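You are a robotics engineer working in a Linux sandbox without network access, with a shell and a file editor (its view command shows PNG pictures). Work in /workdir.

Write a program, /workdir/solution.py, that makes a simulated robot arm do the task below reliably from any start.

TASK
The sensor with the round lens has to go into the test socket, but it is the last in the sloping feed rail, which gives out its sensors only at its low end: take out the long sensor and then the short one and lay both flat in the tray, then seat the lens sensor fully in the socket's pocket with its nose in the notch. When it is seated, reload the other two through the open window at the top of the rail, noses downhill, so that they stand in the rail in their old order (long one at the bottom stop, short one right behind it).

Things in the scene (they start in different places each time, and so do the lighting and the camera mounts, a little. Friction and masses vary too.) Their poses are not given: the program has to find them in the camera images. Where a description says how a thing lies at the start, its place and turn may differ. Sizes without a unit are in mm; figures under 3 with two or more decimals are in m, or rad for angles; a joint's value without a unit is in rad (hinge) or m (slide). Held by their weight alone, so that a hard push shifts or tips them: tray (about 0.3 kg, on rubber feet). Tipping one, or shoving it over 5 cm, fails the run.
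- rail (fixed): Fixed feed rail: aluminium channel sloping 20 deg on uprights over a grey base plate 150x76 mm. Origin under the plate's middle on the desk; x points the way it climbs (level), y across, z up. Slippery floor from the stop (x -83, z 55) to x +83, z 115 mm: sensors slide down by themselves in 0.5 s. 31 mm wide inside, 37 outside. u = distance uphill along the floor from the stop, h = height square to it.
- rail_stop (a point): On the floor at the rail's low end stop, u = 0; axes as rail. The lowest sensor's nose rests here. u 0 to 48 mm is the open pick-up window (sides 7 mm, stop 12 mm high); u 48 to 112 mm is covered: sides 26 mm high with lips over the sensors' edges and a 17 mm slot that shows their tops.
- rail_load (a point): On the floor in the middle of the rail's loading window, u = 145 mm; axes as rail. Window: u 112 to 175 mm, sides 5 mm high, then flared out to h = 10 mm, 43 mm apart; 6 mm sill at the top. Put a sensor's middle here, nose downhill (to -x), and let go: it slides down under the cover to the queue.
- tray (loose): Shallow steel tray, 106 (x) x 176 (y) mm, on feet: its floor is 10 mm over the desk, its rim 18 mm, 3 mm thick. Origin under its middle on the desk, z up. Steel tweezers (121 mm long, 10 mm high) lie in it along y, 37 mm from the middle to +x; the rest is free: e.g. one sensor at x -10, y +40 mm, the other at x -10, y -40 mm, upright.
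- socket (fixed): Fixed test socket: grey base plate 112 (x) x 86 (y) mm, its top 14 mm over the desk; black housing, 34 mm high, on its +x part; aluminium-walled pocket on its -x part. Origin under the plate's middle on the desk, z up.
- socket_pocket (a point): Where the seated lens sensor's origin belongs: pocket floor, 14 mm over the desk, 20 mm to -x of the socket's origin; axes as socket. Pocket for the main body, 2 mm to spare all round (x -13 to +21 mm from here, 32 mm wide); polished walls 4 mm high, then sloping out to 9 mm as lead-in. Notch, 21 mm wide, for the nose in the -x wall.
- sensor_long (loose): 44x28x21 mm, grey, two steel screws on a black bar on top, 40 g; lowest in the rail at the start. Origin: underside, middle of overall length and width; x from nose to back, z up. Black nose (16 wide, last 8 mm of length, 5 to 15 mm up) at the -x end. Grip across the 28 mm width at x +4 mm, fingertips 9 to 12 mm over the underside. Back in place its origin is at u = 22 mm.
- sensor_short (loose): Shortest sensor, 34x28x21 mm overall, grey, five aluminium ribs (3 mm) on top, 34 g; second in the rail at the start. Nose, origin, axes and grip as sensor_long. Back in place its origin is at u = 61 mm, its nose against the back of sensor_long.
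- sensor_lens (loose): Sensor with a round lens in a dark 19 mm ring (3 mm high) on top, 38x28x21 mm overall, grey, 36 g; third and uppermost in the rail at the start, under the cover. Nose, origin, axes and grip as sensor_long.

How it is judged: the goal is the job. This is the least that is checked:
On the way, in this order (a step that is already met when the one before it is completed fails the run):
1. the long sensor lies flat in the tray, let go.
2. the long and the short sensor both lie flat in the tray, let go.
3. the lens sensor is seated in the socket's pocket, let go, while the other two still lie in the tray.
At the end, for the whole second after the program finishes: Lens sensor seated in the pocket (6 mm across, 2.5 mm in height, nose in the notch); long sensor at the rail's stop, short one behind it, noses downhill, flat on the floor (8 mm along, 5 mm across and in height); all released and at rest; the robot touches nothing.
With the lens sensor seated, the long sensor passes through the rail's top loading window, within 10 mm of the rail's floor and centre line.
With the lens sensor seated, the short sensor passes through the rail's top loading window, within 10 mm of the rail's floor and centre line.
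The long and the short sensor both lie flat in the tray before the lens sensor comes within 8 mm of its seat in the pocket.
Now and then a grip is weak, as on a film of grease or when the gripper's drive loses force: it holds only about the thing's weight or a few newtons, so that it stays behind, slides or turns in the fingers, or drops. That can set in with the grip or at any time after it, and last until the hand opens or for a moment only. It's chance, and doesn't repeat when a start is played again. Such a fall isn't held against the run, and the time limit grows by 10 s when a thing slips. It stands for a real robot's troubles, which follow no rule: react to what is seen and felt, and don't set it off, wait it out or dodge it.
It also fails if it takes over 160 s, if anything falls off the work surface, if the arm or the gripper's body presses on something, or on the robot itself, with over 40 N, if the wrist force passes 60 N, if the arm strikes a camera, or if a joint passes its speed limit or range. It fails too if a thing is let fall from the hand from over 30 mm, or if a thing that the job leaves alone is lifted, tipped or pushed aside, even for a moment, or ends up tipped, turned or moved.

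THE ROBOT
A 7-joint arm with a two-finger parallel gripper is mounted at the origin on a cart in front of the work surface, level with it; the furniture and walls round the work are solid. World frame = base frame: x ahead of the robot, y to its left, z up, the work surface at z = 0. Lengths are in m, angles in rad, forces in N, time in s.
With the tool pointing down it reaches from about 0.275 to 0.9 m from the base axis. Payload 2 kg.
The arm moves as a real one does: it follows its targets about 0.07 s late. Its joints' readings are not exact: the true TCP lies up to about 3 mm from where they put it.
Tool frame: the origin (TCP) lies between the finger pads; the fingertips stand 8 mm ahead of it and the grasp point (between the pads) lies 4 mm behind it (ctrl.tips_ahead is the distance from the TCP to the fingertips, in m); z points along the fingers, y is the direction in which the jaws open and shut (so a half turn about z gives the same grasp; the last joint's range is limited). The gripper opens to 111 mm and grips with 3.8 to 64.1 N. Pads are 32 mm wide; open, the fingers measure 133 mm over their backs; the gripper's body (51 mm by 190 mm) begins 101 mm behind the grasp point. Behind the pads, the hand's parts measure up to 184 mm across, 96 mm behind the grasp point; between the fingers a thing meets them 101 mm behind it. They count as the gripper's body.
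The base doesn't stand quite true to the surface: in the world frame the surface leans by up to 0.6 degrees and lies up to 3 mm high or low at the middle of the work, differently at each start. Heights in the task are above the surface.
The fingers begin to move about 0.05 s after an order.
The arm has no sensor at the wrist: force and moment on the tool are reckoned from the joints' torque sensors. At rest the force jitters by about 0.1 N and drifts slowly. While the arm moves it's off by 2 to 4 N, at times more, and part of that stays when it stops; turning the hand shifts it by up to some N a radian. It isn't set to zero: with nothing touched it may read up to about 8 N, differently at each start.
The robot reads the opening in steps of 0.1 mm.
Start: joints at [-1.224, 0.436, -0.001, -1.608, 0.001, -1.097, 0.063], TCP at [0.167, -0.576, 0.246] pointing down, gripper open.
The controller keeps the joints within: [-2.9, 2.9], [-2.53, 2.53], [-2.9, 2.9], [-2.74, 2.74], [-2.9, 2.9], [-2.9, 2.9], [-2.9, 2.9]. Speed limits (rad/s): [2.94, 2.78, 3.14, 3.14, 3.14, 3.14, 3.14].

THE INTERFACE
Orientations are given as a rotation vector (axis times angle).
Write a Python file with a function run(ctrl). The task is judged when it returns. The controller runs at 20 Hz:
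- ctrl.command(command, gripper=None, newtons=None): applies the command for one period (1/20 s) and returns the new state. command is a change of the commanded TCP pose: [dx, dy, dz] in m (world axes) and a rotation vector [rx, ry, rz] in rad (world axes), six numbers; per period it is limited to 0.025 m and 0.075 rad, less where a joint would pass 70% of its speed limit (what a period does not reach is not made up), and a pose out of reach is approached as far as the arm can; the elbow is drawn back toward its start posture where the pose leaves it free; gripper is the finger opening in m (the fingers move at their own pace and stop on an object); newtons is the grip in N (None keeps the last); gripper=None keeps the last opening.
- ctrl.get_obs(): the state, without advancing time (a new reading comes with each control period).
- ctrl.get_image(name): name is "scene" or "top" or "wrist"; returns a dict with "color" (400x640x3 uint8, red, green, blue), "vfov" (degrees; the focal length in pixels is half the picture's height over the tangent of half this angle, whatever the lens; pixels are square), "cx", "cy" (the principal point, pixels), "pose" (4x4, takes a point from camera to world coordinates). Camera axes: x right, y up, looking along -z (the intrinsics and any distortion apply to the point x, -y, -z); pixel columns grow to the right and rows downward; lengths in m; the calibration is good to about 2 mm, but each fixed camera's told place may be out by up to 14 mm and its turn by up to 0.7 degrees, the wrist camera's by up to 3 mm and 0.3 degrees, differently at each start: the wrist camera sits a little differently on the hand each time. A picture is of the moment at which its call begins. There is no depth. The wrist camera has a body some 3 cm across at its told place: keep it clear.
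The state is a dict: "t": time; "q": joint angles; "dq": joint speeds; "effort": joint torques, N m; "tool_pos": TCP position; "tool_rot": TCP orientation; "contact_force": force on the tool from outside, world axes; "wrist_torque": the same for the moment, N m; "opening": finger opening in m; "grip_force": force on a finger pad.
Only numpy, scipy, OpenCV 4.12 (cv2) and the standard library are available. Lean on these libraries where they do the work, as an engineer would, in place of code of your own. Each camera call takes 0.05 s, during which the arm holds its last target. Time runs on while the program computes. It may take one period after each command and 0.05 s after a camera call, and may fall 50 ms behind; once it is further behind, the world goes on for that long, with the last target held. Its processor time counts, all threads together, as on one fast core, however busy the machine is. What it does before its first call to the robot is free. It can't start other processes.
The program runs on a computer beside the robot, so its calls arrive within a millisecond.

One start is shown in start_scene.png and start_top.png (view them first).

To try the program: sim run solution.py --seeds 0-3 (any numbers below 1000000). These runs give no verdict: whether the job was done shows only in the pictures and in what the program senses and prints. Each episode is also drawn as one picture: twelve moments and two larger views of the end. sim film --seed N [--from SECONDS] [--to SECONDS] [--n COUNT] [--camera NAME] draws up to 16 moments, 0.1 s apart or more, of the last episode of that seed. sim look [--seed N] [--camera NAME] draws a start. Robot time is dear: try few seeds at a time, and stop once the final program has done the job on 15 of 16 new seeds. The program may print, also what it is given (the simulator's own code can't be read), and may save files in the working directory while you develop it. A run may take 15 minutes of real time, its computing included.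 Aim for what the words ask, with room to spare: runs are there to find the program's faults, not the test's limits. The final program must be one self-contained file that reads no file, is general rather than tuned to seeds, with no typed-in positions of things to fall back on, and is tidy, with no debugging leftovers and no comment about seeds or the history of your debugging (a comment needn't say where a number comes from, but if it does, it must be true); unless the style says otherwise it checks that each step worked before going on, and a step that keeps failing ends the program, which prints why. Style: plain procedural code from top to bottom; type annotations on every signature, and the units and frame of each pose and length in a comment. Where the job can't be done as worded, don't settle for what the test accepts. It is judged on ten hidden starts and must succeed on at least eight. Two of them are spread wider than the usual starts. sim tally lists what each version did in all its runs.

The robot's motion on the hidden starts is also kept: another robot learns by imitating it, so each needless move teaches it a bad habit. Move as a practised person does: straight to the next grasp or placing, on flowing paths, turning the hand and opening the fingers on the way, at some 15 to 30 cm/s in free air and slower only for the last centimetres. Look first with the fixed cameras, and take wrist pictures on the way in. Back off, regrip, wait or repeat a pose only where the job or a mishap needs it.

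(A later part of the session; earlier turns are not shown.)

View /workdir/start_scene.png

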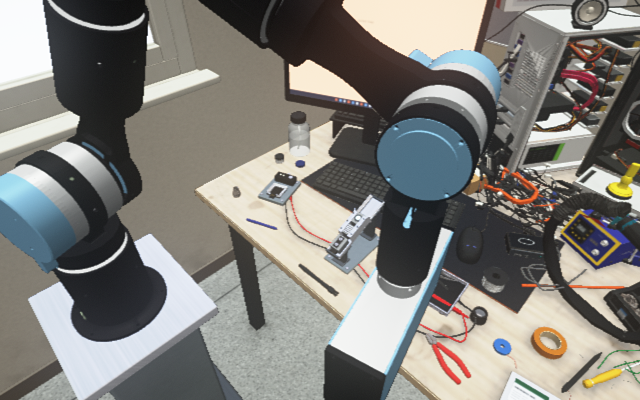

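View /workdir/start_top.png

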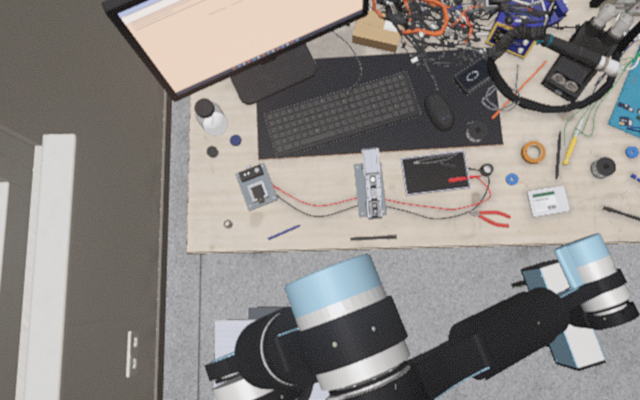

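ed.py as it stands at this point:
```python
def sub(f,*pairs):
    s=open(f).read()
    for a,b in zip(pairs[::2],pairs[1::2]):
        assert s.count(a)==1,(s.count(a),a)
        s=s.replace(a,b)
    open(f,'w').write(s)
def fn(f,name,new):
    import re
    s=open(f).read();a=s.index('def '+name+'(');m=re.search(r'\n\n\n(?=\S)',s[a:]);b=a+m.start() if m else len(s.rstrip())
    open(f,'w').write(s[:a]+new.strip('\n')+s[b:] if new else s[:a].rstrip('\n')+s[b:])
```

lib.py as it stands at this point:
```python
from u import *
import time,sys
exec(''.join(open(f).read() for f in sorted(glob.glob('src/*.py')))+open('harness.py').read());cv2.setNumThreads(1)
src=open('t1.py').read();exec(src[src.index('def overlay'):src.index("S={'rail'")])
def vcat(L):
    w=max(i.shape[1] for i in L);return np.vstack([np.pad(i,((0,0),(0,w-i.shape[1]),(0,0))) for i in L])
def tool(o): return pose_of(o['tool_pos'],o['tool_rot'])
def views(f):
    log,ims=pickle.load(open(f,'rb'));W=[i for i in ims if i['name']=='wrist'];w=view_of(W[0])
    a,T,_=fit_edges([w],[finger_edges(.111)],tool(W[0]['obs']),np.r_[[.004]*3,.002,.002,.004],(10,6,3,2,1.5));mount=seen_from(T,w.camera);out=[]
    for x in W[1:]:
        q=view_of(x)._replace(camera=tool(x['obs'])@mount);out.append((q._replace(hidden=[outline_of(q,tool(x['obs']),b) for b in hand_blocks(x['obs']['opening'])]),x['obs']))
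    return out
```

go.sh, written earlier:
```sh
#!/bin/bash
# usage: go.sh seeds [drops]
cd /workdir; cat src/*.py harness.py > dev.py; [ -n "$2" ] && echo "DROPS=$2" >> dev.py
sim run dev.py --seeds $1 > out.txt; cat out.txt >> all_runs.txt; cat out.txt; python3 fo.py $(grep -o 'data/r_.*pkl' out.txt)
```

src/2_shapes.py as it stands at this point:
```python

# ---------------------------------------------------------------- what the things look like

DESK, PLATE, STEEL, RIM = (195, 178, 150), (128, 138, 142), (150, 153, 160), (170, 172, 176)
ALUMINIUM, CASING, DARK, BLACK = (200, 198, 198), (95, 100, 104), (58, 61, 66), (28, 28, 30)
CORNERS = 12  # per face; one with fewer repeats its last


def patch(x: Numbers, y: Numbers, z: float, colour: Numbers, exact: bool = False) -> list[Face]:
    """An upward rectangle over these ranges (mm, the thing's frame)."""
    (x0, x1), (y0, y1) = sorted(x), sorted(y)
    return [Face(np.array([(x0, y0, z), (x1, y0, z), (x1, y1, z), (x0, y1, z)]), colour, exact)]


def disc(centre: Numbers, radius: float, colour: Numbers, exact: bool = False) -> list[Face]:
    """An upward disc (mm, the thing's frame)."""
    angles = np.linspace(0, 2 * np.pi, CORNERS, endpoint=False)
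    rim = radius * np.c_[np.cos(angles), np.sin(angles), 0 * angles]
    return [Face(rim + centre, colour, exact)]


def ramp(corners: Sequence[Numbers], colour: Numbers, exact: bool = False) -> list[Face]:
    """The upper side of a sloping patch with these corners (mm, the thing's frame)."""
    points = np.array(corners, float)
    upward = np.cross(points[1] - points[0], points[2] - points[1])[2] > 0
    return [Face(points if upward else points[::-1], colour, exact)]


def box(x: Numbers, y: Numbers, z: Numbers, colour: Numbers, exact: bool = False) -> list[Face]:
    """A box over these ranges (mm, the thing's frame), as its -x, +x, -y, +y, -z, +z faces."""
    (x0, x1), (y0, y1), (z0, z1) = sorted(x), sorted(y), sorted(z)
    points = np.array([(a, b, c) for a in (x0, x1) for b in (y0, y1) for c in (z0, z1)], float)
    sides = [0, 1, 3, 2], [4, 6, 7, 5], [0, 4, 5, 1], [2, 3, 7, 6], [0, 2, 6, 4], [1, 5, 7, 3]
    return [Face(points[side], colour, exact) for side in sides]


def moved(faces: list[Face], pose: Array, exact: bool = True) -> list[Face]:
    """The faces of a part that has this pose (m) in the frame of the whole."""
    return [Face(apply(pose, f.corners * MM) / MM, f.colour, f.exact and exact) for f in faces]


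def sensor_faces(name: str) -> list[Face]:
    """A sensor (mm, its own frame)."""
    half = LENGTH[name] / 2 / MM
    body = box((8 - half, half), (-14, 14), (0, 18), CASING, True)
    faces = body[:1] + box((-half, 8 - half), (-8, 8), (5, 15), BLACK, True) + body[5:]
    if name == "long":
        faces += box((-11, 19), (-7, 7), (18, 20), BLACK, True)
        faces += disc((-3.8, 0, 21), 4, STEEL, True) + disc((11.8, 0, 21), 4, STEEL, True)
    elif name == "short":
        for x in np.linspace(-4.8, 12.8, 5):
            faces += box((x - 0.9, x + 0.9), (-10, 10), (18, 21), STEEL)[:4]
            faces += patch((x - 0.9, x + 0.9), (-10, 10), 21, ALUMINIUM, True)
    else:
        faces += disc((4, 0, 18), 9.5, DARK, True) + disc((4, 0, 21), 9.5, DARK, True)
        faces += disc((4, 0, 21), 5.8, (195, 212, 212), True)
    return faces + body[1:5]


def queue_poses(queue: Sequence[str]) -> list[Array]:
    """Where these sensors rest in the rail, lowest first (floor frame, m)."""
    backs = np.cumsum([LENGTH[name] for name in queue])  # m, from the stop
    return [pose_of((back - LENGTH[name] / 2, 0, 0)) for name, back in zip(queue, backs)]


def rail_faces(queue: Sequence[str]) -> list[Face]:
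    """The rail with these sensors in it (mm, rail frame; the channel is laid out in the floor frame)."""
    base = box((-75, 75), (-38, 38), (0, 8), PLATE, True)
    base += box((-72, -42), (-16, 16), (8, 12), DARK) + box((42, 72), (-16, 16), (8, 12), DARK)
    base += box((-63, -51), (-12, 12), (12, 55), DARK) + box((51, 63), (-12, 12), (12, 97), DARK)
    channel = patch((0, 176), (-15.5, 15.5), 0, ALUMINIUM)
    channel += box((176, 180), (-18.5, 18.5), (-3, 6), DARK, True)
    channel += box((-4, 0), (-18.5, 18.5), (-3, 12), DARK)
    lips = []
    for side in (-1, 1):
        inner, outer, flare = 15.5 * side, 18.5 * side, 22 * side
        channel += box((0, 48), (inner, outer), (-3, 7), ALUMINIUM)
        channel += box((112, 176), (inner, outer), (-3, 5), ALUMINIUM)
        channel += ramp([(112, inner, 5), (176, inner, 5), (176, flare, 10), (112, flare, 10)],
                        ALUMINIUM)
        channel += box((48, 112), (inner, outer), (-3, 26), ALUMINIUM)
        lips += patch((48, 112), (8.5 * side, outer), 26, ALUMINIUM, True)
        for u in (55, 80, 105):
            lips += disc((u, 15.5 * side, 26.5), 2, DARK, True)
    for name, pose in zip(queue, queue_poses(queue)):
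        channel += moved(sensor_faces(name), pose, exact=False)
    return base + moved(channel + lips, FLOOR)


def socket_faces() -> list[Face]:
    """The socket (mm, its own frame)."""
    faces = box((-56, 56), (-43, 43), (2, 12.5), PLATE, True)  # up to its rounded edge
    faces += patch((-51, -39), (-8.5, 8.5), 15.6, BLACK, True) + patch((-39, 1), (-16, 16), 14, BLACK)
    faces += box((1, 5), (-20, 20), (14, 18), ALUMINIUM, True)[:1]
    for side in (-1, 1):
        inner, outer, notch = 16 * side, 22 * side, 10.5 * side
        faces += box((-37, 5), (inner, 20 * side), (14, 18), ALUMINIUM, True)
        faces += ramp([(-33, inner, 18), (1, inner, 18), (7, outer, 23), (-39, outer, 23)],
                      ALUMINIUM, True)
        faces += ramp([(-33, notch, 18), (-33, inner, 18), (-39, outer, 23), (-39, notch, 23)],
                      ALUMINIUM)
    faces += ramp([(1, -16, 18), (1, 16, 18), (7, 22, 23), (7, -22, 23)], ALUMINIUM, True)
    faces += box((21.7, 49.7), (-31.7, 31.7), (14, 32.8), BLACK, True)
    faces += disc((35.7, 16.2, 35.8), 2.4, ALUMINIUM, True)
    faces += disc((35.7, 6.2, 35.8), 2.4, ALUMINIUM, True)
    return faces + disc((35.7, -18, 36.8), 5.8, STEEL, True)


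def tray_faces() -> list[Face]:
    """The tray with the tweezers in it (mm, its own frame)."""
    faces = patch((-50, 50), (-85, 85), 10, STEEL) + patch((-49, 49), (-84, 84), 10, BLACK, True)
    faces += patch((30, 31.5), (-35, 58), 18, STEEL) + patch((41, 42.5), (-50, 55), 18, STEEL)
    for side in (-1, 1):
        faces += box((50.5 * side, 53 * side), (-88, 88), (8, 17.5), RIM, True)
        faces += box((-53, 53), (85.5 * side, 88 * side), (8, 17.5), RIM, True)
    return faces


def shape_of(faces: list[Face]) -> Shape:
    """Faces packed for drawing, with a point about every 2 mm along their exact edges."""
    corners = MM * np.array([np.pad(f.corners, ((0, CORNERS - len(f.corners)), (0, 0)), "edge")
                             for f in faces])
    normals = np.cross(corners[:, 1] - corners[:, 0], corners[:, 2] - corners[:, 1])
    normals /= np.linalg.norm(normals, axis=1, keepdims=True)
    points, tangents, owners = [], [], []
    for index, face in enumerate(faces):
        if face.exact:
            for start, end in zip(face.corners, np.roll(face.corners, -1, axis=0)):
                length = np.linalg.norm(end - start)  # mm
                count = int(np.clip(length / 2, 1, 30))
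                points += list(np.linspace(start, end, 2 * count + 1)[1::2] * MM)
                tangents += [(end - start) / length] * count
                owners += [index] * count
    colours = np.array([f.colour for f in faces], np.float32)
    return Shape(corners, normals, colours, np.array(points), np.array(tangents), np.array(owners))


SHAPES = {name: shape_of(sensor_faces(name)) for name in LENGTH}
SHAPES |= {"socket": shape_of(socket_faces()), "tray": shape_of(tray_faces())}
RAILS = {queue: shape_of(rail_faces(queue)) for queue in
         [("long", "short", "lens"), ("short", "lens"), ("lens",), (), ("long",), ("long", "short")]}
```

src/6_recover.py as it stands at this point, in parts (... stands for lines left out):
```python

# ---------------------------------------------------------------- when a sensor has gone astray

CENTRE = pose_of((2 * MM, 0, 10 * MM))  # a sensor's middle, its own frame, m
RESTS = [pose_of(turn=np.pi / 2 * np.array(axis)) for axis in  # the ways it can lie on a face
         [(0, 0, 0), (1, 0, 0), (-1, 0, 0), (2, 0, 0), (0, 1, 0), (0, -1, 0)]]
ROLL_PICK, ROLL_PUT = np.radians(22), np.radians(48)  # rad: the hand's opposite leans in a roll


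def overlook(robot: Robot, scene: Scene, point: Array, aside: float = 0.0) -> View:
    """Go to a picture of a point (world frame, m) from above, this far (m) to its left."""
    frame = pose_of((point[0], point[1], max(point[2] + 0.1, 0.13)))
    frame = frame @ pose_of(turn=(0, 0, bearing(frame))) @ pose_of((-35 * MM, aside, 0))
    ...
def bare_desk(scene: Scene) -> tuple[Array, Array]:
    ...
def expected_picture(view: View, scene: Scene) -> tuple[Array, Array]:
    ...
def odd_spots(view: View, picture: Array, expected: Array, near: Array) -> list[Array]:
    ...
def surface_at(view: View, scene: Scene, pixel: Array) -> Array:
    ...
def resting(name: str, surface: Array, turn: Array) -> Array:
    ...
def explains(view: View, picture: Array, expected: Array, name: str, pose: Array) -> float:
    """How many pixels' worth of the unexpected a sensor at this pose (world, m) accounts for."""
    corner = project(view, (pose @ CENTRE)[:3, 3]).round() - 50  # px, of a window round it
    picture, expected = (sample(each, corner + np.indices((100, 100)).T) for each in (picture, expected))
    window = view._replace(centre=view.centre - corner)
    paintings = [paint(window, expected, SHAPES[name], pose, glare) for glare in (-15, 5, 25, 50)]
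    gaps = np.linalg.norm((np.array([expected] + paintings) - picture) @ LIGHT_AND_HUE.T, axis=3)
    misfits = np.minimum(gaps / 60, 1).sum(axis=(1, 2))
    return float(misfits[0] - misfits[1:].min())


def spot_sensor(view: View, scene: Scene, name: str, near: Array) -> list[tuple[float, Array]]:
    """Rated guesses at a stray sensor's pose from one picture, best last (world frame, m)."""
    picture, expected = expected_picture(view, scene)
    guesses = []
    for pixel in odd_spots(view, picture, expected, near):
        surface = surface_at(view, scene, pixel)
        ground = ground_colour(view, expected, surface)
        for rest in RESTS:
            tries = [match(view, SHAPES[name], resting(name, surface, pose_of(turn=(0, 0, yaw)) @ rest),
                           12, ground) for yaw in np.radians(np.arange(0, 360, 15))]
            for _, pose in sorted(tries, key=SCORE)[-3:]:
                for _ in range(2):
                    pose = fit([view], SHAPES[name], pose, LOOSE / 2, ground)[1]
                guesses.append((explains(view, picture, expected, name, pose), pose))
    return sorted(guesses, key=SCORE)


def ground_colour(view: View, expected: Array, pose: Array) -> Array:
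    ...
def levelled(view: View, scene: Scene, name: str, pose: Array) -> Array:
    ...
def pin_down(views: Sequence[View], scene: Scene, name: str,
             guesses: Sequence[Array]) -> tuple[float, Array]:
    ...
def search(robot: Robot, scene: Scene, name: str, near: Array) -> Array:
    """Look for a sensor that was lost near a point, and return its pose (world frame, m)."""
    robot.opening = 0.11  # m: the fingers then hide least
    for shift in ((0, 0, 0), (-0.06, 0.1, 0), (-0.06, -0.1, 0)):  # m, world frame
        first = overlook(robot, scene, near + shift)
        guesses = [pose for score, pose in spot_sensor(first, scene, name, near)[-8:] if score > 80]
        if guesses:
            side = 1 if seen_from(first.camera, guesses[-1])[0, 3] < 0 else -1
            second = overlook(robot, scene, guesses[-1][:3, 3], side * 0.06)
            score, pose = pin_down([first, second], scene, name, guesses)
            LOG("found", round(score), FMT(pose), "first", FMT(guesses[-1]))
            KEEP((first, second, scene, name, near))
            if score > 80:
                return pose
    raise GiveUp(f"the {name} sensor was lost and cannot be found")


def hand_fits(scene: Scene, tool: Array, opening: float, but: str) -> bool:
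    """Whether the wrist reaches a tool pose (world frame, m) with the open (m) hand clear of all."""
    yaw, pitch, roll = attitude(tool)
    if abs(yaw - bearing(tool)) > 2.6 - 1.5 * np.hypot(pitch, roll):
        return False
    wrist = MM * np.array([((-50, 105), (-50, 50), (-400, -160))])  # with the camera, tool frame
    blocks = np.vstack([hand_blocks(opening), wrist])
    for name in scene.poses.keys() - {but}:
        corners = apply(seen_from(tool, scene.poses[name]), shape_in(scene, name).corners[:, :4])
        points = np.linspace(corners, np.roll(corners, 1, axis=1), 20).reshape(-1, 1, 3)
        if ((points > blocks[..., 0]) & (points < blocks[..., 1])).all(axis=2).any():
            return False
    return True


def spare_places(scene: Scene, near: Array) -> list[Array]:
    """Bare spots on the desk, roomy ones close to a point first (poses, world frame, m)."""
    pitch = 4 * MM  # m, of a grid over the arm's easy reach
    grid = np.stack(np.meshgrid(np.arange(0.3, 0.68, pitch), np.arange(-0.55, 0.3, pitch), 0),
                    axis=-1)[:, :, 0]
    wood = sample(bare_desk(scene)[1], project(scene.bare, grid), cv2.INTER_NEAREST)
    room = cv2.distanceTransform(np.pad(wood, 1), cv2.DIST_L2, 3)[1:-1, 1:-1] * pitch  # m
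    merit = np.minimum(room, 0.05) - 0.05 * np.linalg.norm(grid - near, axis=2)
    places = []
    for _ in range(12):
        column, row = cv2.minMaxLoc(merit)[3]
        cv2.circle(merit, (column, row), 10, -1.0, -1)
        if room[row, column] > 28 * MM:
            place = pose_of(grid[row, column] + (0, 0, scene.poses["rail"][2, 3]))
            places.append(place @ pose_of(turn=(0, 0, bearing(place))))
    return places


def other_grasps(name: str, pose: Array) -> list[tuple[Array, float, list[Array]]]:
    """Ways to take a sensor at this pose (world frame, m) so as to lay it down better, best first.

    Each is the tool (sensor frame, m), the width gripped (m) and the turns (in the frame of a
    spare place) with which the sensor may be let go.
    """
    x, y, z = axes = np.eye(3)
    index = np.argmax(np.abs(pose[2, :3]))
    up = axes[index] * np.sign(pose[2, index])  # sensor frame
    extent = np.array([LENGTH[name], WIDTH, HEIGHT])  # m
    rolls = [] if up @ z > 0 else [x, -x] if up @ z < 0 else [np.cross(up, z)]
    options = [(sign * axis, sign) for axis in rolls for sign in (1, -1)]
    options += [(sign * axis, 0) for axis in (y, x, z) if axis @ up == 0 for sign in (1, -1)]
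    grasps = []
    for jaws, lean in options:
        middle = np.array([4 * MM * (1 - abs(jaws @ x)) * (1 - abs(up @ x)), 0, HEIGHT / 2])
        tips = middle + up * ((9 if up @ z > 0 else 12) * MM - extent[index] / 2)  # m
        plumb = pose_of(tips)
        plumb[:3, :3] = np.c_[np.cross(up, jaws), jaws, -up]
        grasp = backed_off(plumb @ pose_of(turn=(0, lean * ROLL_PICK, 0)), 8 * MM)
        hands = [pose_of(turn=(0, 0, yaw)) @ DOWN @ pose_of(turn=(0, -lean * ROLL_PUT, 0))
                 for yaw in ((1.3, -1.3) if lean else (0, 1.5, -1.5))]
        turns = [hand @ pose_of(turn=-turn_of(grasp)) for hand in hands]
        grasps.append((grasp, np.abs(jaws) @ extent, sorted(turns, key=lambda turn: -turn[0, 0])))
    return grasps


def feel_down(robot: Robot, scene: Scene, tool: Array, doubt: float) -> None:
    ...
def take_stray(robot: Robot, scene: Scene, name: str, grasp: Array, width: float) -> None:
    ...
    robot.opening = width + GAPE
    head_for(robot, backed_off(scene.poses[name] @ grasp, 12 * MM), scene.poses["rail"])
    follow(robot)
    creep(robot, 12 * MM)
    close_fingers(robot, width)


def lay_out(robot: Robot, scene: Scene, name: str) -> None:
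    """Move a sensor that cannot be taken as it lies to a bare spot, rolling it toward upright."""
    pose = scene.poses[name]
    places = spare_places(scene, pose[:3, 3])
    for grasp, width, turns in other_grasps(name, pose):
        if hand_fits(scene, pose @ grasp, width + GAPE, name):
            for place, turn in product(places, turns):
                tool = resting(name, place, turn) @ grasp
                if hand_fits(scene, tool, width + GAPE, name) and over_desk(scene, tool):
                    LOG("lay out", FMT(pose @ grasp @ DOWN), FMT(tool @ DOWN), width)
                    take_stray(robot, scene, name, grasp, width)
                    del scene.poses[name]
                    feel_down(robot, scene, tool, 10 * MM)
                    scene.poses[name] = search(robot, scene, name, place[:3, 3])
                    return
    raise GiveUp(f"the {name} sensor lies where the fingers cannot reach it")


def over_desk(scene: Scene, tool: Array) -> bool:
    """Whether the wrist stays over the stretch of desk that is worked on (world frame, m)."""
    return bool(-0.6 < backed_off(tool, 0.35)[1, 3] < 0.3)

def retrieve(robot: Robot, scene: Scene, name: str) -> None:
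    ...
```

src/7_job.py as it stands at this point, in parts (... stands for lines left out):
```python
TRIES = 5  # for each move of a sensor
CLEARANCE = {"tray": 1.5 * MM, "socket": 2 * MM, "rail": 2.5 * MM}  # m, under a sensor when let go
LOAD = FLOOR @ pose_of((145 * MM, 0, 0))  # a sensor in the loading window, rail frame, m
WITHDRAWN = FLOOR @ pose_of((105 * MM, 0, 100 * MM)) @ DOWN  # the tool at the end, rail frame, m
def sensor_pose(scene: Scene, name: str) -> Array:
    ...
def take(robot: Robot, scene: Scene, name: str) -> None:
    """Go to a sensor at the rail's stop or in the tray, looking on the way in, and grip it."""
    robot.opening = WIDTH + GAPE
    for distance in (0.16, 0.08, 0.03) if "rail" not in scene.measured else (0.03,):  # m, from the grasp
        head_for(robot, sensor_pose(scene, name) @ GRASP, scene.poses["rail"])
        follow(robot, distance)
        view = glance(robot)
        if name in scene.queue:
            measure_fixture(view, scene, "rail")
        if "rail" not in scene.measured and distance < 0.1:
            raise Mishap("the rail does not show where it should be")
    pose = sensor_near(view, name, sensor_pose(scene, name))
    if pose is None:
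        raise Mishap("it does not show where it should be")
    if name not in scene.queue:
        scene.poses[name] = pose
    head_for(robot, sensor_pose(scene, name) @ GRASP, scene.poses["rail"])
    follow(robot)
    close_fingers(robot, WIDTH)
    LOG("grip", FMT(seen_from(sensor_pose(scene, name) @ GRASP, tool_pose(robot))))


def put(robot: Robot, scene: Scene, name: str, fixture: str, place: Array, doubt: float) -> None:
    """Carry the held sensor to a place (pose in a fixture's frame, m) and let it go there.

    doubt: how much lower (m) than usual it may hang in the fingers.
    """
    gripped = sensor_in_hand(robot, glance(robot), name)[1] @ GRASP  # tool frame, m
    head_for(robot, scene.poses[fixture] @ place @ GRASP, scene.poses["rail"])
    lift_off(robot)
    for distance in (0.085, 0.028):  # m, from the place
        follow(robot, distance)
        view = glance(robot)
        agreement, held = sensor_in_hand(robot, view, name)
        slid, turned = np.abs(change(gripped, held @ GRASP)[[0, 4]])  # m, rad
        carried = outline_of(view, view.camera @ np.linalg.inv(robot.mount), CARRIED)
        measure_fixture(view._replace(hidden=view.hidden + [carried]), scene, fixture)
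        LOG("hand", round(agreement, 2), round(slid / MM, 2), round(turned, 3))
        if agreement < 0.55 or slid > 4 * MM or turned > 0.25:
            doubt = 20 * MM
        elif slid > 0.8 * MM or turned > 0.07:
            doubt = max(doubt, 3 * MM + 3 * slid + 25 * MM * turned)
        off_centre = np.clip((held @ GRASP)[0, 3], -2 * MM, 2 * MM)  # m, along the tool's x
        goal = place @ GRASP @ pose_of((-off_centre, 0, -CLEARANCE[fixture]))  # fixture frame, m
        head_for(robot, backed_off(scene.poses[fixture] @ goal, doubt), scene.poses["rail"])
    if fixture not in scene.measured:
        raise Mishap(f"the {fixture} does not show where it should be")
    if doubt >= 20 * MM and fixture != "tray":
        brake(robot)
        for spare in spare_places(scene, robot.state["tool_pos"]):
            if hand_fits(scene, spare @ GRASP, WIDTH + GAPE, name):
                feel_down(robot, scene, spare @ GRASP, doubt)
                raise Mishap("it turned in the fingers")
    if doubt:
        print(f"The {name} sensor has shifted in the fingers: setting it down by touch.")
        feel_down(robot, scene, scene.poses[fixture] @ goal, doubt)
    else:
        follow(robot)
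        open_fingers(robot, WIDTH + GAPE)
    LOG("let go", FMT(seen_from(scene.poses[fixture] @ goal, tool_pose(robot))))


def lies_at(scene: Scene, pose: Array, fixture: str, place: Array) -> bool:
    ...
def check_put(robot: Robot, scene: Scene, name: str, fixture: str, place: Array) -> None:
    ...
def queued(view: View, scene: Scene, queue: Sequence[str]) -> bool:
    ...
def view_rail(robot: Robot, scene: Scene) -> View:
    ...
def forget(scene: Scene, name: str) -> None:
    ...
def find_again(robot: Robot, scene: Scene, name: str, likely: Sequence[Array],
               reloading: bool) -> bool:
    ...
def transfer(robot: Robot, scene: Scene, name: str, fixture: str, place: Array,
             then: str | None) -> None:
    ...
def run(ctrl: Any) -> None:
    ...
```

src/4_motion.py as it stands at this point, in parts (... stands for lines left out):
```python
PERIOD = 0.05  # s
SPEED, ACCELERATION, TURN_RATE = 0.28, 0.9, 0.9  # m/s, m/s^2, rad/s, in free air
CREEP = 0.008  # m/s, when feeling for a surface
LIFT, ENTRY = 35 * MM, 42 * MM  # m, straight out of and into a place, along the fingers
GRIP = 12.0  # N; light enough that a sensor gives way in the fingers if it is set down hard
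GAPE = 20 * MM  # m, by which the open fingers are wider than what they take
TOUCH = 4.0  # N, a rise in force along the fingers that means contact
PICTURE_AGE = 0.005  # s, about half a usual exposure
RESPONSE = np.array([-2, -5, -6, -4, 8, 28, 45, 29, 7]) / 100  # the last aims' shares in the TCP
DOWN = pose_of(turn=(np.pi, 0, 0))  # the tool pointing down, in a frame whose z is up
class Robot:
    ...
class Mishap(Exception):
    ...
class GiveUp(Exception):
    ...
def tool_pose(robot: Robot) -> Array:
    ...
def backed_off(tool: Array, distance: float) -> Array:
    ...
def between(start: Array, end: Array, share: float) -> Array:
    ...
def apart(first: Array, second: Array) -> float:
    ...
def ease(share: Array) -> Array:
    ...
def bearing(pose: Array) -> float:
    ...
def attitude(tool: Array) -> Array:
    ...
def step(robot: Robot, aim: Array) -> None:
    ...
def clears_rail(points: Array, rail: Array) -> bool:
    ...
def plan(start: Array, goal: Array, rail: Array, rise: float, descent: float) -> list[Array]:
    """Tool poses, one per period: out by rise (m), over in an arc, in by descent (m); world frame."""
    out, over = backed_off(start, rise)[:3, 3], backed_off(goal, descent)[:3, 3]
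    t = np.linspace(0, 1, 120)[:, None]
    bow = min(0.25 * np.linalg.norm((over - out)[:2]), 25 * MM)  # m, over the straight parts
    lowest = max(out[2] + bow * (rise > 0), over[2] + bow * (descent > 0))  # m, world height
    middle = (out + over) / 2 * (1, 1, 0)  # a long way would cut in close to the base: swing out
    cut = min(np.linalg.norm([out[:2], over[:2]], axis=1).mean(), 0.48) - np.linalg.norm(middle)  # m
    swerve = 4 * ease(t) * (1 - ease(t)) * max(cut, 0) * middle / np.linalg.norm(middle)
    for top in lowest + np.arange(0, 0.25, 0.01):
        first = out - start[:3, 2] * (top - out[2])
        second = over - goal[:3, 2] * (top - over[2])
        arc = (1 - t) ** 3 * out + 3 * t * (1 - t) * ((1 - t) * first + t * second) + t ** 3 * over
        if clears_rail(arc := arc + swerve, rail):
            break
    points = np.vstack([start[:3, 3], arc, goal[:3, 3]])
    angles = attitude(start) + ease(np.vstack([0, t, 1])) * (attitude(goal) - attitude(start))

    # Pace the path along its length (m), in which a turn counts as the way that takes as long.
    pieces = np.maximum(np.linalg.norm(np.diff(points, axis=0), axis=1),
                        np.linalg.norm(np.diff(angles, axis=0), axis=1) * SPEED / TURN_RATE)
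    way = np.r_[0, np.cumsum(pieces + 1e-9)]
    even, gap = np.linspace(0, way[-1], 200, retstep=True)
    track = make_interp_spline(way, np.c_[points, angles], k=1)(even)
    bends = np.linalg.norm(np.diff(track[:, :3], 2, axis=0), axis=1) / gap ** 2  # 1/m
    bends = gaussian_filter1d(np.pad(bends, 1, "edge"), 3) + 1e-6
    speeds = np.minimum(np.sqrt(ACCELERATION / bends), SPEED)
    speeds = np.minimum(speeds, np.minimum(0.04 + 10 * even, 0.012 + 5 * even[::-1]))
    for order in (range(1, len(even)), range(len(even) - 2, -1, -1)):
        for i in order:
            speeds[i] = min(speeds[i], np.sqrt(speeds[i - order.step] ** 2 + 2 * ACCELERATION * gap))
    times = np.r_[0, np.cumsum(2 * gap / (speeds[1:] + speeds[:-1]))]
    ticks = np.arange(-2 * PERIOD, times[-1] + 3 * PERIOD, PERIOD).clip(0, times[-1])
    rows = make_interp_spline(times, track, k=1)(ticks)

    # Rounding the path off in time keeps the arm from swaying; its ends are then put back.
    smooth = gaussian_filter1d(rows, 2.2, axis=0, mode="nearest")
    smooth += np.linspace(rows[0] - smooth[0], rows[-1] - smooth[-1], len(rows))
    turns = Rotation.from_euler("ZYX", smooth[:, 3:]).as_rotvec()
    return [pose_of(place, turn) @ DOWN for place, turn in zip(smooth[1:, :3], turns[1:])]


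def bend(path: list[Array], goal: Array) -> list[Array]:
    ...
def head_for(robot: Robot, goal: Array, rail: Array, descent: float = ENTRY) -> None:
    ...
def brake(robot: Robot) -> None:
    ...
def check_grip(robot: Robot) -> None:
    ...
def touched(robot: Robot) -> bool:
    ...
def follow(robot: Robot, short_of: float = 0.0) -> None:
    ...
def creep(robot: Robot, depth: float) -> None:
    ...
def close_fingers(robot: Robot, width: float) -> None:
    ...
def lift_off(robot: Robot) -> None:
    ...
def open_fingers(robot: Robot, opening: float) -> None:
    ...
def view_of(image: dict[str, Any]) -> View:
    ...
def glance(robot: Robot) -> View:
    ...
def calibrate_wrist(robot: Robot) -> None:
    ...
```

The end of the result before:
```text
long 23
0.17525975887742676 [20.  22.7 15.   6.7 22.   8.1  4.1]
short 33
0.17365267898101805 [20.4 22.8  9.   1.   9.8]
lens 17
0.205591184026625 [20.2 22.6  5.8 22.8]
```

```bash
cd /workdir; python3 - <<'E'
from ed import *
f='src/2_shapes.py'
fn(f,'sensor_faces','''
def sensor_faces(name: str) -> list[Face]:
    """A sensor (mm, its own frame)."""
    half, top, trim = LENGTH[name] / 2 / MM, 20.5, 23.1  # mm; the top's edges are rounded
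    body = box((8 - half, half), (-14, 14), (0, top), CASING, True)
    faces = body[:1] + box((-half, 8 - half), (-8, 8), (5, 15), BLACK, True) + body[5:]
    if name == "long":
        faces += box((-11, 19), (-6.8, 6.8), (top, 22.3), BLACK, True)
        faces += disc((-4, 0, trim), 4, STEEL, True) + disc((12, 0, trim), 4, STEEL, True)
    elif name == "short":
        for x in np.linspace(-5, 13, 5):
            faces += box((x - 1, x + 1), (-9.9, 9.9), (top, trim), STEEL)[:4]
            faces += patch((x - 1, x + 1), (-9.9, 9.9), trim, ALUMINIUM, True)
    else:
        faces += disc((4, 0, top), 9.5, DARK, True) + disc((4, 0, trim), 9.5, DARK, True)
        faces += disc((4, 0, trim), 5.8, GLASS, True)
    stripes = box((11 - half, half - 3), (-14, 14), (2, 5), BLACK, True)[2:4]
    return faces + body[1:5] + stripes
''')
sub(f,'CORNERS = 12','GLASS = (195, 212, 212)\nCORNERS = 12')
f='src/6_recover.py'
sub(f,'(-15, 5, 25, 50)','(-15, 10, 40, 80)','''ROLL_PICK, ROLL_PUT = np.radians(22), np.radians(48)  # rad: the hand's opposite leans in a roll''',
'''ROLL = np.radians(50)  # rad: let go with the hand leaning so, a sensor tips onto its next face
WIND_UP = np.radians(20)  # rad: one that is upside down needs this much more, gained at the grip''',
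'''    robot.opening = 0.11  # m: the fingers then hide least
''','',
'''    follow(robot)
    view = glance(robot)
''','''    follow(robot, 0.04)
    if robot.held_width is None:
        robot.opening = 0.11  # m: wide open, the fingers hide least
    follow(robot)
    view = glance(robot)
''',
'''                guesses.append((explains(view, picture, expected, name, pose), pose))
''','''                guesses.append((explains(view, picture, expected, name, pose), pose))
        if max(guesses, key=SCORE)[0] > 4 * LIKENESS:
            break
''','if score > 80]','if score > LIKENESS]','if score > 80:','if score > LIKENESS:','ROLL = ','LIKENESS = 80.0  # px, the least that a sensor must account for in a picture to be believed\nROLL = ',
'''    places = []
''','''    merit -= 0.025 * (np.abs(apply(np.linalg.inv(scene.poses["rail"]), grid)[..., 1]) < 0.135)
    places = []
''','range(12):','range(20):',
'lean * ROLL_PICK','lean * WIND_UP * (up @ z < 0)','-lean * ROLL_PUT','-lean * ROLL',
'((1.3, -1.3) if lean else (0, 1.5, -1.5))','(np.array([1, -1]) * (np.pi / 2 - LEANSIGN * 0.2 * lean) if lean else (0, 1.5, -1.5))'.replace('- LEANSIGN *','-'))
fn(f,'over_desk','''
def arm_has_room(tool: Array) -> bool:
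    """Whether the wrist of a leaning tool (world frame, m) keeps away from the wall and the back."""
    x, y, _ = backed_off(tool, 0.35)[:3, 3]  # m, world frame
    return bool(tool[2, 2] < -0.9 or (x < 0.63 and -0.75 < y < 0.1))
''')
sub(f,'over_desk(scene, tool)','arm_has_room(tool)')
sub('src/7_job.py','''        print(f"The {name} sensor has shifted in the fingers: setting it down by touch.")''','''        print(f"The {name} sensor may sit askew in the fingers: setting it down by touch.")''')
E
python3 -c "
from lib import *
for r in RESTS:
  p=resting('long',pose_of((.5,0,0)),r)
  for g,w,T in other_grasps('long',p)[:4]:
    print(p[2,:3].round(),'pick',np.degrees(attitude(p@g)).round(),(p@g)[:3,3].round(3),w,[(t[2,:3].round(1).tolist(),t[:2,0].round(1).tolist(),(-(t@g)[:2,2]).round(2).tolist()) for t in T])
"
```

```text
[0. 0. 1.] pick [-180.    0.   -0.] [0.502 0.    0.017] 0.028 [([-0.0, 0.0, 1.0], [-0.1, -1.0], [-0.0, -0.0]), ([-0.0, 0.0, 1.0], [-0.1, 1.0], [0.0, 0.0]), ([-0.0, 0.0, 1.0], [-1.0, -0.0], [-0.0, 0.0])]
[0. 0. 1.] pick [ 0.  0. -0.] [0.502 0.    0.017] 0.028 [([0.0, 0.0, 1.0], [1.0, 0.0], [-0.0, -0.0]), ([0.0, 0.0, 1.0], [0.1, 1.0], [-0.0, -0.0]), ([0.0, 0.0, 1.0], [0.1, -1.0], [-0.0, -0.0])]
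[0. 0. 1.] pick [90.  0.  0.] [0.498 0.    0.017] 0.044 [([0.0, 0.0, 1.0], [1.0, -0.1], [-0.0, -0.0]), ([0.0, 0.0, 1.0], [0.0, -1.0], [-0.0, 0.0]), ([0.0, 0.0, 1.0], [-1.0, -0.1], [0.0, 0.0])]
[0. 0. 1.] pick [-90.   0.   0.] [0.498 0.    0.017] 0.044 [([-0.0, 0.0, 1.0], [1.0, 0.1], [0.0, -0.0]), ([-0.0, 0.0, 1.0], [0.0, 1.0], [0.0, 0.0]), ([-0.0, 0.0, 1.0], [-1.0, 0.1], [-0.0, 0.0])]
[0. 1. 0.] pick [90.  0. -0.] [ 0.498 -0.001  0.02 ] 0.044 [([-0.0, 0.6, 0.8], [1.0, -0.2], [0.15, 0.75]), ([-0.0, 0.6, 0.8], [-1.0, -0.2], [0.15, -0.75])]
[0. 1. 0.] pick [-90.   0.   0.] [ 0.498 -0.001  0.02 ] 0.044 [([0.0, 0.6, 0.8], [1.0, -0.2], [0.15, 0.75]), ([0.0, 0.6, 0.8], [-1.0, -0.2], [0.15, -0.75])]
[0. 1. 0.] pick [90.  0. -0.] [ 0.498 -0.001  0.02 ] 0.044 [([0.0, 1.0, -0.0], [1.0, -0.1], [0.0, -0.0]), ([0.0, 1.0, -0.0], [0.0, -1.0], [-0.0, -0.0]), ([0.0, 1.0, -0.0], [-1.0, -0.1], [-0.0, -0.0])]
[0. 1. 0.] pick [-90.   0.   0.] [ 0.498 -0.001  0.02 ] 0.044 [([-0.0, 1.0, -0.0], [1.0, 0.1], [-0.0, -0.0]), ([-0.0, 1.0, -0.0], [0.0, 1.0], [-0.0, -0.0]), ([-0.0, 1.0, -0.0], [-1.0, 0.1], [0.0, -0.0])]
[ 0. -1.  0.] pick [-90.   0.   0.] [0.498 0.001 0.02 ] 0.044 [([-0.0, -0.6, 0.8], [1.0, 0.2], [0.15, -0.75]), ([-0.0, -0.6, 0.8], [-1.0, 0.2], [0.15, 0.75])]
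[ 0. -1.  0.] pick [90.  0. -0.] [0.498 0.001 0.02 ] 0.044 [([0.0, -0.6, 0.8], [1.0, 0.2], [0.15, -0.75]), ([0.0, -0.6, 0.8], [-1.0, 0.2], [0.15, 0.75])]
[ 0. -1.  0.] pick [90.  0. -0.] [0.498 0.001 0.02 ] 0.044 [([0.0, -1.0, -0.0], [1.0, -0.1], [-0.0, 0.0]), ([0.0, -1.0, -0.0], [0.0, -1.0], [-0.0, 0.0]), ([0.0, -1.0, -0.0], [-1.0, -0.1], [0.0, 0.0])]
[ 0. -1.  0.] pick [-90.   0.   0.] [0.498 0.001 0.02 ] 0.044 [([-0.0, -1.0, -0.0], [1.0, 0.1], [0.0, 0.0]), ([-0.0, -1.0, -0.0], [0.0, 1.0], [-0.0, 0.0]), ([-0.0, -1.0, -0.0], [-1.0, 0.1], [-0.0, 0.0])]
[ 0.  0. -1.] pick [ 90. -20.  -0.] [ 0.498 -0.003  0.022] 0.044 [([-0.0, 0.9, -0.3], [1.0, -0.2], [0.15, 0.75]), ([-0.0, 0.9, -0.3], [-1.0, -0.2], [0.15, -0.75])]
[ 0.  0. -1.] pick [-90.  20.   0.] [ 0.498 -0.003  0.022] 0.044 [([0.0, 0.9, -0.3], [1.0, -0.2], [0.15, 0.75]), ([0.0, 0.9, -0.3], [-1.0, -0.2], [0.15, -0.75])]
[ 0.  0. -1.] pick [-90. -20.   0.] [0.498 0.003 0.022] 0.044 [([-0.0, -0.9, -0.3], [1.0, 0.2], [0.15, -0.75]), ([-0.0, -0.9, -0.3], [-1.0, 0.2], [0.15, 0.75])]
[ 0.  0. -1.] pick [90. 20. -0.] [0.498 0.003 0.022] 0.044 [([0.0, -0.9, -0.3], [1.0, 0.2], [0.15, -0.75]), ([0.0, -0.9, -0.3], [-1.0, 0.2], [0.15, 0.75])]
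[-1.  0.  0.] pick [-180.    0.   -0.] [0.5  0.   0.02] 0.028 [([-0.6, 0.0, 0.8], [-0.2, -0.8], [0.15, 0.75]), ([-0.6, 0.0, 0.8], [-0.2, 0.8], [0.15, -0.75])]
[-1.  0.  0.] pick [ 0.  0. -0.] [0.5  0.   0.02] 0.028 [([-0.6, -0.0, 0.8], [-0.2, 0.8], [0.15, -0.75]), ([-0.6, -0.0, 0.8], [-0.2, -0.8], [0.15, 0.75])]
[-1.  0.  0.] pick [-180.    0.   -0.] [0.5  0.   0.02] 0.028 [([-1.0, 0.0, -0.0], [0.0, -0.0], [-0.0, 0.0]), ([-1.0, 0.0, -0.0], [0.0, 0.0], [-0.0, -0.0]), ([-1.0, 0.0, -0.0], [-0.0, -0.0], [0.0, 0.0])]
[-1.  0.  0.] pick [ 0.  0. -0.] [0.5  0.   0.02] 0.028 [([-1.0, -0.0, -0.0], [0.0, -0.0], [-0.0, 0.0]), ([-1.0, -0.0, -0.0], [0.0, 0.0], [-0.0, -0.0]), ([-1.0, -0.0, -0.0], [-0.0, -0.0], [0.0, 0.0])]
[1. 0. 0.] pick [ 0.  0. -0.] [0.5  0.   0.02] 0.028 [([0.6, -0.0, 0.8], [0.2, 0.8], [0.15, 0.75]), ([0.6, -0.0, 0.8], [0.2, -0.8], [0.15, -0.75])]
[1. 0. 0.] pick [-180.    0.   -0.] [0.5  0.   0.02] 0.028 [([0.6, 0.0, 0.8], [0.2, 0.8], [0.15, 0.75]), ([0.6, 0.0, 0.8], [0.2, -0.8], [0.15, -0.75])]
[1. 0. 0.] pick [-180.    0.   -0.] [0.5  0.   0.02] 0.028 [([1.0, 0.0, -0.0], [0.0, 0.0], [0.0, 0.0]), ([1.0, 0.0, -0.0], [0.0, -0.0], [0.0, -0.0]), ([1.0, 0.0, -0.0], [-0.0, 0.0], [-0.0, 0.0])]
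[1. 0. 0.] pick [ 0.  0. -0.] [0.5  0.   0.02] 0.028 [([1.0, -0.0, -0.0], [0.0, 0.0], [0.0, 0.0]), ([1.0, -0.0, -0.0], [0.0, -0.0], [0.0, -0.0]), ([1.0, -0.0, -0.0], [-0.0, 0.0], [-0.0, 0.0])]
```

```bash
cd /workdir; python3 - <<'E'
from ed import *
f='src/6_recover.py'
fn(f,'other_grasps','''
def rehandlings(name: str, pose: Array) -> list[tuple[Array, float, Array]]:
    """Ways to take a sensor at this pose (world frame, m) and lay it down better, best first.

    Each is the tool (sensor frame, m), the width gripped (m) and the turn (in the frame of a
    spare place) with which the sensor is let go.
    """
    x, y, z = axes = np.eye(3)
    extent = np.array([LENGTH[name], WIDTH, HEIGHT])  # m
    index = np.argmax(np.abs(pose[2, :3]))
    up = axes[index] * np.sign(pose[2, index])  # sensor frame
    upright, upside_down = up @ z > 0, up @ z < 0
    roll_axes = [] if upright else [x, -x] if upside_down else [np.cross(up, z)]
    grips = [(sign * axis, sign) for axis in roll_axes for sign in (1, -1)]
    grips += [(sign * axis, 0) for axis in (y, x, z) if axis @ up == 0 for sign in (1, -1)]
    rated = []
    for jaws, lean in grips:
        middle = np.array([0 if jaws @ x or up @ x else 4 * MM, 0, HEIGHT / 2])  # m, sensor frame
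        tips = pose_of(middle + up * ((9 if upright else 12) * MM - extent[index] / 2))
        tips[:3, :3] = np.c_[np.cross(up, jaws), jaws, -up]
        grasp = backed_off(tips @ pose_of(turn=(0, lean * WIND_UP * upside_down, 0)), 8 * MM)
        sideways = np.pi / 2 - 0.2 * lean  # rad: the hand leans across the arm, a little outward
        for yaw in (sideways, -sideways) if lean else (0, sideways, -sideways):
            hand = pose_of(turn=(0, 0, yaw)) @ DOWN @ pose_of(turn=(0, -lean * ROLL, 0))
            turn = hand @ pose_of(turn=-turn_of(grasp))
            rated.append((3 * abs(lean) + round(turn[0, 0], 1), (grasp, np.abs(jaws) @ extent, turn)))
    return [way for _, way in sorted(rated, key=SCORE, reverse=True)]
''')
fn(f,'lay_out','''
def lay_out(robot: Robot, scene: Scene, name: str) -> None:
    """Move a sensor that cannot be taken as it lies to a bare spot, rolling it toward upright."""
    pose = scene.poses[name]
    ways = [(grasp, width, turn) for grasp, width, turn in rehandlings(name, pose)
            if hand_fits(scene, pose @ grasp, width, name)]
    for (grasp, width, turn), place in product(ways, spare_places(scene, pose[:3, 3])):
        tool = resting(name, place, turn) @ grasp
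        if arm_has_room(tool) and hand_fits(scene, tool, width, name):
            LOG("lay out", FMT(pose @ grasp @ DOWN), FMT(tool @ DOWN), width)
            take_stray(robot, scene, name, grasp, width)
            del scene.poses[name]
            feel_down(robot, scene, tool, 8 * MM)
            scene.poses[name] = search(robot, scene, name, place[:3, 3])
            return
    raise GiveUp(f"the {name} sensor lies where the fingers cannot reach it")
''')
sub(f,'''tool: Array, opening: float, but: str) -> bool:
    """Whether the wrist reaches a tool pose (world frame, m) with the open (m) hand clear of all."""''','''tool: Array, width: float, sensor: str) -> bool:
    """Whether the hand, open round a sensor's width (m), has room at a tool pose (world frame, m)."""''','hand_blocks(opening)','hand_blocks(width + GAPE), hand_blocks(width)','{but}','{sensor}','2.6 - 1.5 * np.hypot(pitch, roll)','2.5 - min(1.5 * np.hypot(pitch, roll), 0.6)')
sub('src/4_motion.py','np.arange(-2 * PERIOD,','np.arange(-PERIOD,')
E
./go.sh 1,6 '{1:15,2:18,3:14,4:16,5:34}' | grep -v 'fix\|hand'
```

```text
seed 1: ran (140.9 s, 15.8 s of it while the program computed)
  peaks (forces smoothed over 0.04 s; joint_speed as a share of its limit): {'wrist_N': 30.59, 'joint_speed': 0.49}
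  printed:
      3.28 near long 0.75 0.99
      4.23 grip [ 0.3  0.5 -0.1] [-0.1  0.1  0. ]
    At 5.0 s, moving the long sensor to the tray, it slipped out of the fingers.
      8.41 found 346 [422.5 -34.9  21.8] [ 131.6 -122.5   -0.8] first [423.5 -35.3  23.3] [ 131.  -119.6   -7.2]
      8.41 lay out [419.8 -35.1  20.4] [  0.9 -19.5   4. ] [ 532.2 -265.3   20.1] [ 45.2  35.  -96.9] 0.044
      21.94 found 443 [ 529.2 -267.5    9.2] [ 15.6 119.6 119.8] first [ 529.4 -267.9    9.1] [ 15.1 120.7 119.5]
      21.94 lay out [ 531.9 -257.4   15.2] [  -0.2    0.4 -104.5] [ 378.4 -357.9   16.8] [-15.1  48.4  32.4] 0.044
      36.97 found 596 [ 382.  -356.1   -4.6] [ -0.    0.5 -55.8] first [ 382.9 -356.6   -0.8] [  0.9   0.5 -56. ]
      36.97 lay out [ 384.4 -359.5   12.4] [ -0.    0.5 -55.8] [ 377.4 -363.4   12.9] [ -0.    0.  -43.9] 0.028
      44.05 found 600 [ 383.  -356.    -4.5] [ -0.    0.5 -55.7] first [ 383.3 -356.6   -1.7] [ -0.5   1.4 -56. ]
      44.05 lay out [ 385.4 -359.4   12.4] [ -0.    0.5 -55.7] [ 377.4 -363.4   12.9] [ -0.    0.  -43.9] 0.028
      53.41 found 613 [ 376.1 -359.6   -4.3] [  0.2   0.4 -43.8] first [ 376.5 -359.7   -1.3] [  1.    1.3 -43.8]
    The long sensor may sit askew in the fingers: setting it down by touch.
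      61.58 let go [ 0.2 -0.3  2.9] [ 0. -0. -0.]
      61.88 near long 0.84 1.0
      61.88 lies [ 2.3  0.6 -0. ] [ 0.  -0.   0.2]
      63.43 near short 0.9 0.99
      64.48 grip [-0.2  0.1  0.6] [-0. -0.  0.]
    At 65.4 s, moving the short sensor to the tray, it slipped out of the fingers.
      68.45 found 362 [512.2 -51.   20.1] [  68.8 -166.    -0.5] first [512.8 -51.8  15.5] [-68.9 166.1   3.4]
      68.45 lay out [510.3 -49.1  18.6] [ -7.9 -18.5 -44.5] [ 536.2 -265.3   19.3] [ 45.1  35.1 -96.8] 0.034
      81.86 found 208 [ 531.5 -278.4   10. ] [ 15.7 119.7 120.2] first [ 612.5 -108.8   10.5] [ 74.8 -58.5 -59. ]
      81.86 lay out [ 534.1 -268.3   16. ] [  -0.4    0.7 -104.3] [ 378.4 -357.9   18. ] [-15.1  48.4  32.4] 0.034
      97.44 found 379 [ 380.5 -358.2   20.1] [159.1 -83.9  -1.1] first [ 381.3 -358.6   21.1] [158.8 -84.4  -2.6]
      97.44 lay out [ 378.3 -359.7   18.7] [  6.4 -18.8  34. ] [ 380.7 -356.3   19.3] [-15.1  48.4  32.4] 0.034
      111.78 found 366 [ 371.8 -361.3   11.2] [-83.   42.3 -41.1] first [ 372.5 -361.6   12.9] [-82.7  42.1 -41.4]
      111.78 lay out [ 380.3 -355.1   17.1] [  -0.9    0.5 -143.4] [ 372.  -364.5   18. ] [  52.8   29.  -113.2] 0.034
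      124.33 found 381 [ 365.2 -371.2   20.2] [-173.3   48.6    1.1] first [ 365.2 -371.1   19.1] [172.4 -48.6  -0.5]
      124.33 lay out [ 363.7 -373.6   18.8] [ 10.8 -17.7  58. ] [ 380.7 -356.3   19.3] [-15.1  48.4  32.4] 0.034
      139.12 found 362 [ 366.7 -366.6   11.2] [-82.5  43.6 -42.4] first [ 367.2 -366.9   11. ] [-82.2  43.3 -42.5]
    Stopped: the short sensor cannot be stood upright.
    data/r_220623068.pkl
seed 6: ran (49.26 s, 4.11 s of it while the program computed)
  peaks (forces smoothed over 0.04 s; joint_speed as a share of its limit): {'wrist_N': 23.33, 'joint_speed': 0.69}
  printed:
      2.41 near long 0.76 1.0
      3.21 grip [ 0.2  0.6 -0.3] [-0.1  0.1  0. ]
    At 4.0 s, moving the long sensor to the tray, it slipped out of the fingers.
      7.54 found 477 [ 427.5 -278.1   24. ] [-161.3  -78.9    0.7] first [ 426.5 -278.    20. ] [161.   78.7   0.1]
      7.54 lay out [ 429.6 -279.8   22.5] [  6.6  19.9 -37.5] [ 378.7 -175.2   22.1] [ -54.8  -27.2 -117.6] 0.044
      20.52 found 595 [ 383.5 -170.1   15.6] [ 86.7 -29.4 -30.1] first [ 383.5 -170.    13.6] [ 87.7 -30.3 -28.9]
      20.52 lay out [ 377.1 -178.5   21.6] [ 0.5  0.1 52.1] [ 377.  -177.4   20.8] [-23.   46.3  49.2] 0.044
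      33.76 found 707 [ 377.  -178.8    1.5] [  0.    0.7 -38.1] first [ 377.5 -178.4    1.6] [  1.4   0.8 -38. ]
    The long sensor may sit askew in the fingers: setting it down by touch.
      40.57 let go [ 0.2 -0.3  1.5] [ 0. -0.  0.]
      40.87 near long 0.8 1.0
      40.87 lies [-0.5  0.8 -0. ] [ 0.  -0.  -0.1]
      42.07 near short 0.88 1.0
      42.92 grip [-0.2 -0.5  0.3] [-0. -0.  0.]
    At 43.9 s, moving the short sensor to the tray, it slipped out of the fingers.
      47.53 found 307 [ 519.4 -349.5   13.4] [ 20.6 116.7 116.7] first [ 519.6 -349.6   13.2] [ 19.8 117.2 116.1]
    Stopped: the short sensor lies where the fingers cannot reach it.
    data/r_220441783.pkl
seed 1 drawn, picture: /workdir/pics/film_22_1.png
seed 6 drawn, picture: /workdir/pics/film_22_6.png
2 run
data/r_220623068.pkl
  17.05 [-0.7 -1.6  6.5] 43.9 12.0
  17.10 [-0.7 -1.3  6.6] 43.9 12.0
  26.61 [-1.3  1.7  9.5] 43.9 12.0
  26.66 [-1.6  2.1 11.4] 43.9 12.0
  32.61 [3.3 3.2 5.3] 43.9 14.8
  32.76 [  0.2 -12.4   0. ] 50.1 6.8
  32.81 [  0.9 -10.3   0. ] 58.8 5.2
  32.86 [-1.7 -8.5  0. ] 62.1 3.9
  40.62 [-0.1  1.3  6.6] 27.9 12.0
  40.67 [-0.9  2.8 11.9] 27.9 12.0
  41.17 [0.5 0.5 7.4] 27.9 16.2
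  41.22 [ 0.9  0.7 17.5] 27.9 21.1
  41.27 [ 0.6  1.  17.9] 27.9 19.6
  41.32 [-12.3  -8.1  15. ] 34.2 8.0
  41.37 [-10.   -7.4  12.8] 42.8 6.9
  50.29 [-0.4  1.2  7.5] 27.9 12.0
  50.34 [-1.5  2.5 12.4] 27.9 12.0
  61.43 [-0.7  0.2 11. ] 27.9 12.0
  61.48 [-1.9 -0.3 11. ] 27.9 12.0
  75.81 [ 0.  -1.7  8.1] 33.7 12.0
  75.86 [ 0.4 -0.4  7. ] 33.7 12.0
  75.91 [ 0.3 -1.4  8.9] 33.7 12.0
  75.96 [-0.2 -2.7 11. ] 33.7 12.0
  76.01 [-0.3 -2.4 10.5] 33.7 12.0
  76.06 [ 0.2 -0.2  7.6] 33.7 12.0
  86.97 [-1.1  1.8  9.8] 33.9 12.0
  87.03 [-1.7  2.1 10.6] 33.9 12.0
  93.08 [  2.5 -13.2   0.1] 40.0 9.1
  93.12 [  1.8 -13.9   0. ] 48.7 7.0
  93.17 [  0.  -11.5   0. ] 52.0 5.0
  93.22 [-1.8 -6.1  0. ] 53.2 2.6
  105.88 [1.3 1.5 6.6] 33.9 11.9
  105.93 [1.2 1.7 7.5] 34.0 11.9
  105.98 [1.  2.5 8.4] 34.0 11.9
  119.64 [-1.1 -1.8  6.1] 33.9 12.0
  119.69 [-1.3 -1.9  7.2] 33.9 12.0
  119.74 [-1.6 -1.8  7.4] 33.9 12.0
  134.56 [2.1 2.4 7. ] 33.8 12.0
  134.61 [2.1 3.4 8.6] 33.8 12.1
  134.66 [  2.6 -12.6   0. ] 40.0 7.3
  134.71 [  4.8 -12.    0. ] 48.7 6.1
  134.76 [-0.6 -6.9  0. ] 52.0 3.0
data/r_220441783.pkl
  15.74 [1.1 1.8 6. ] 43.7 12.0
  15.79 [1.2 1.5 6.6] 43.7 12.0
  15.84 [1.9 2.3 7.9] 43.7 12.0
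  15.89 [2.1 2.9 9.5] 43.7 12.0
  15.94 [1.3 2.2 9.3] 43.7 12.0
  29.38 [1.2 3.3 6.9] 43.9 12.0
  29.52 [  5.7 -12.    0. ] 50.1 6.3
  29.57 [  6.1 -11.3   0. ] 58.7 5.8
  29.62 [ 0.3 -7.6  0. ] 62.1 2.6
  37.17 [0.  1.2 8.8] 27.9 12.0
  37.22 [-0.6  1.9 14.3] 27.9 12.0
  40.42 [-1.1  2.3 10.8] 27.9 12.0
  40.47 [-1.8  2.2 11.3] 27.9 12.0
```

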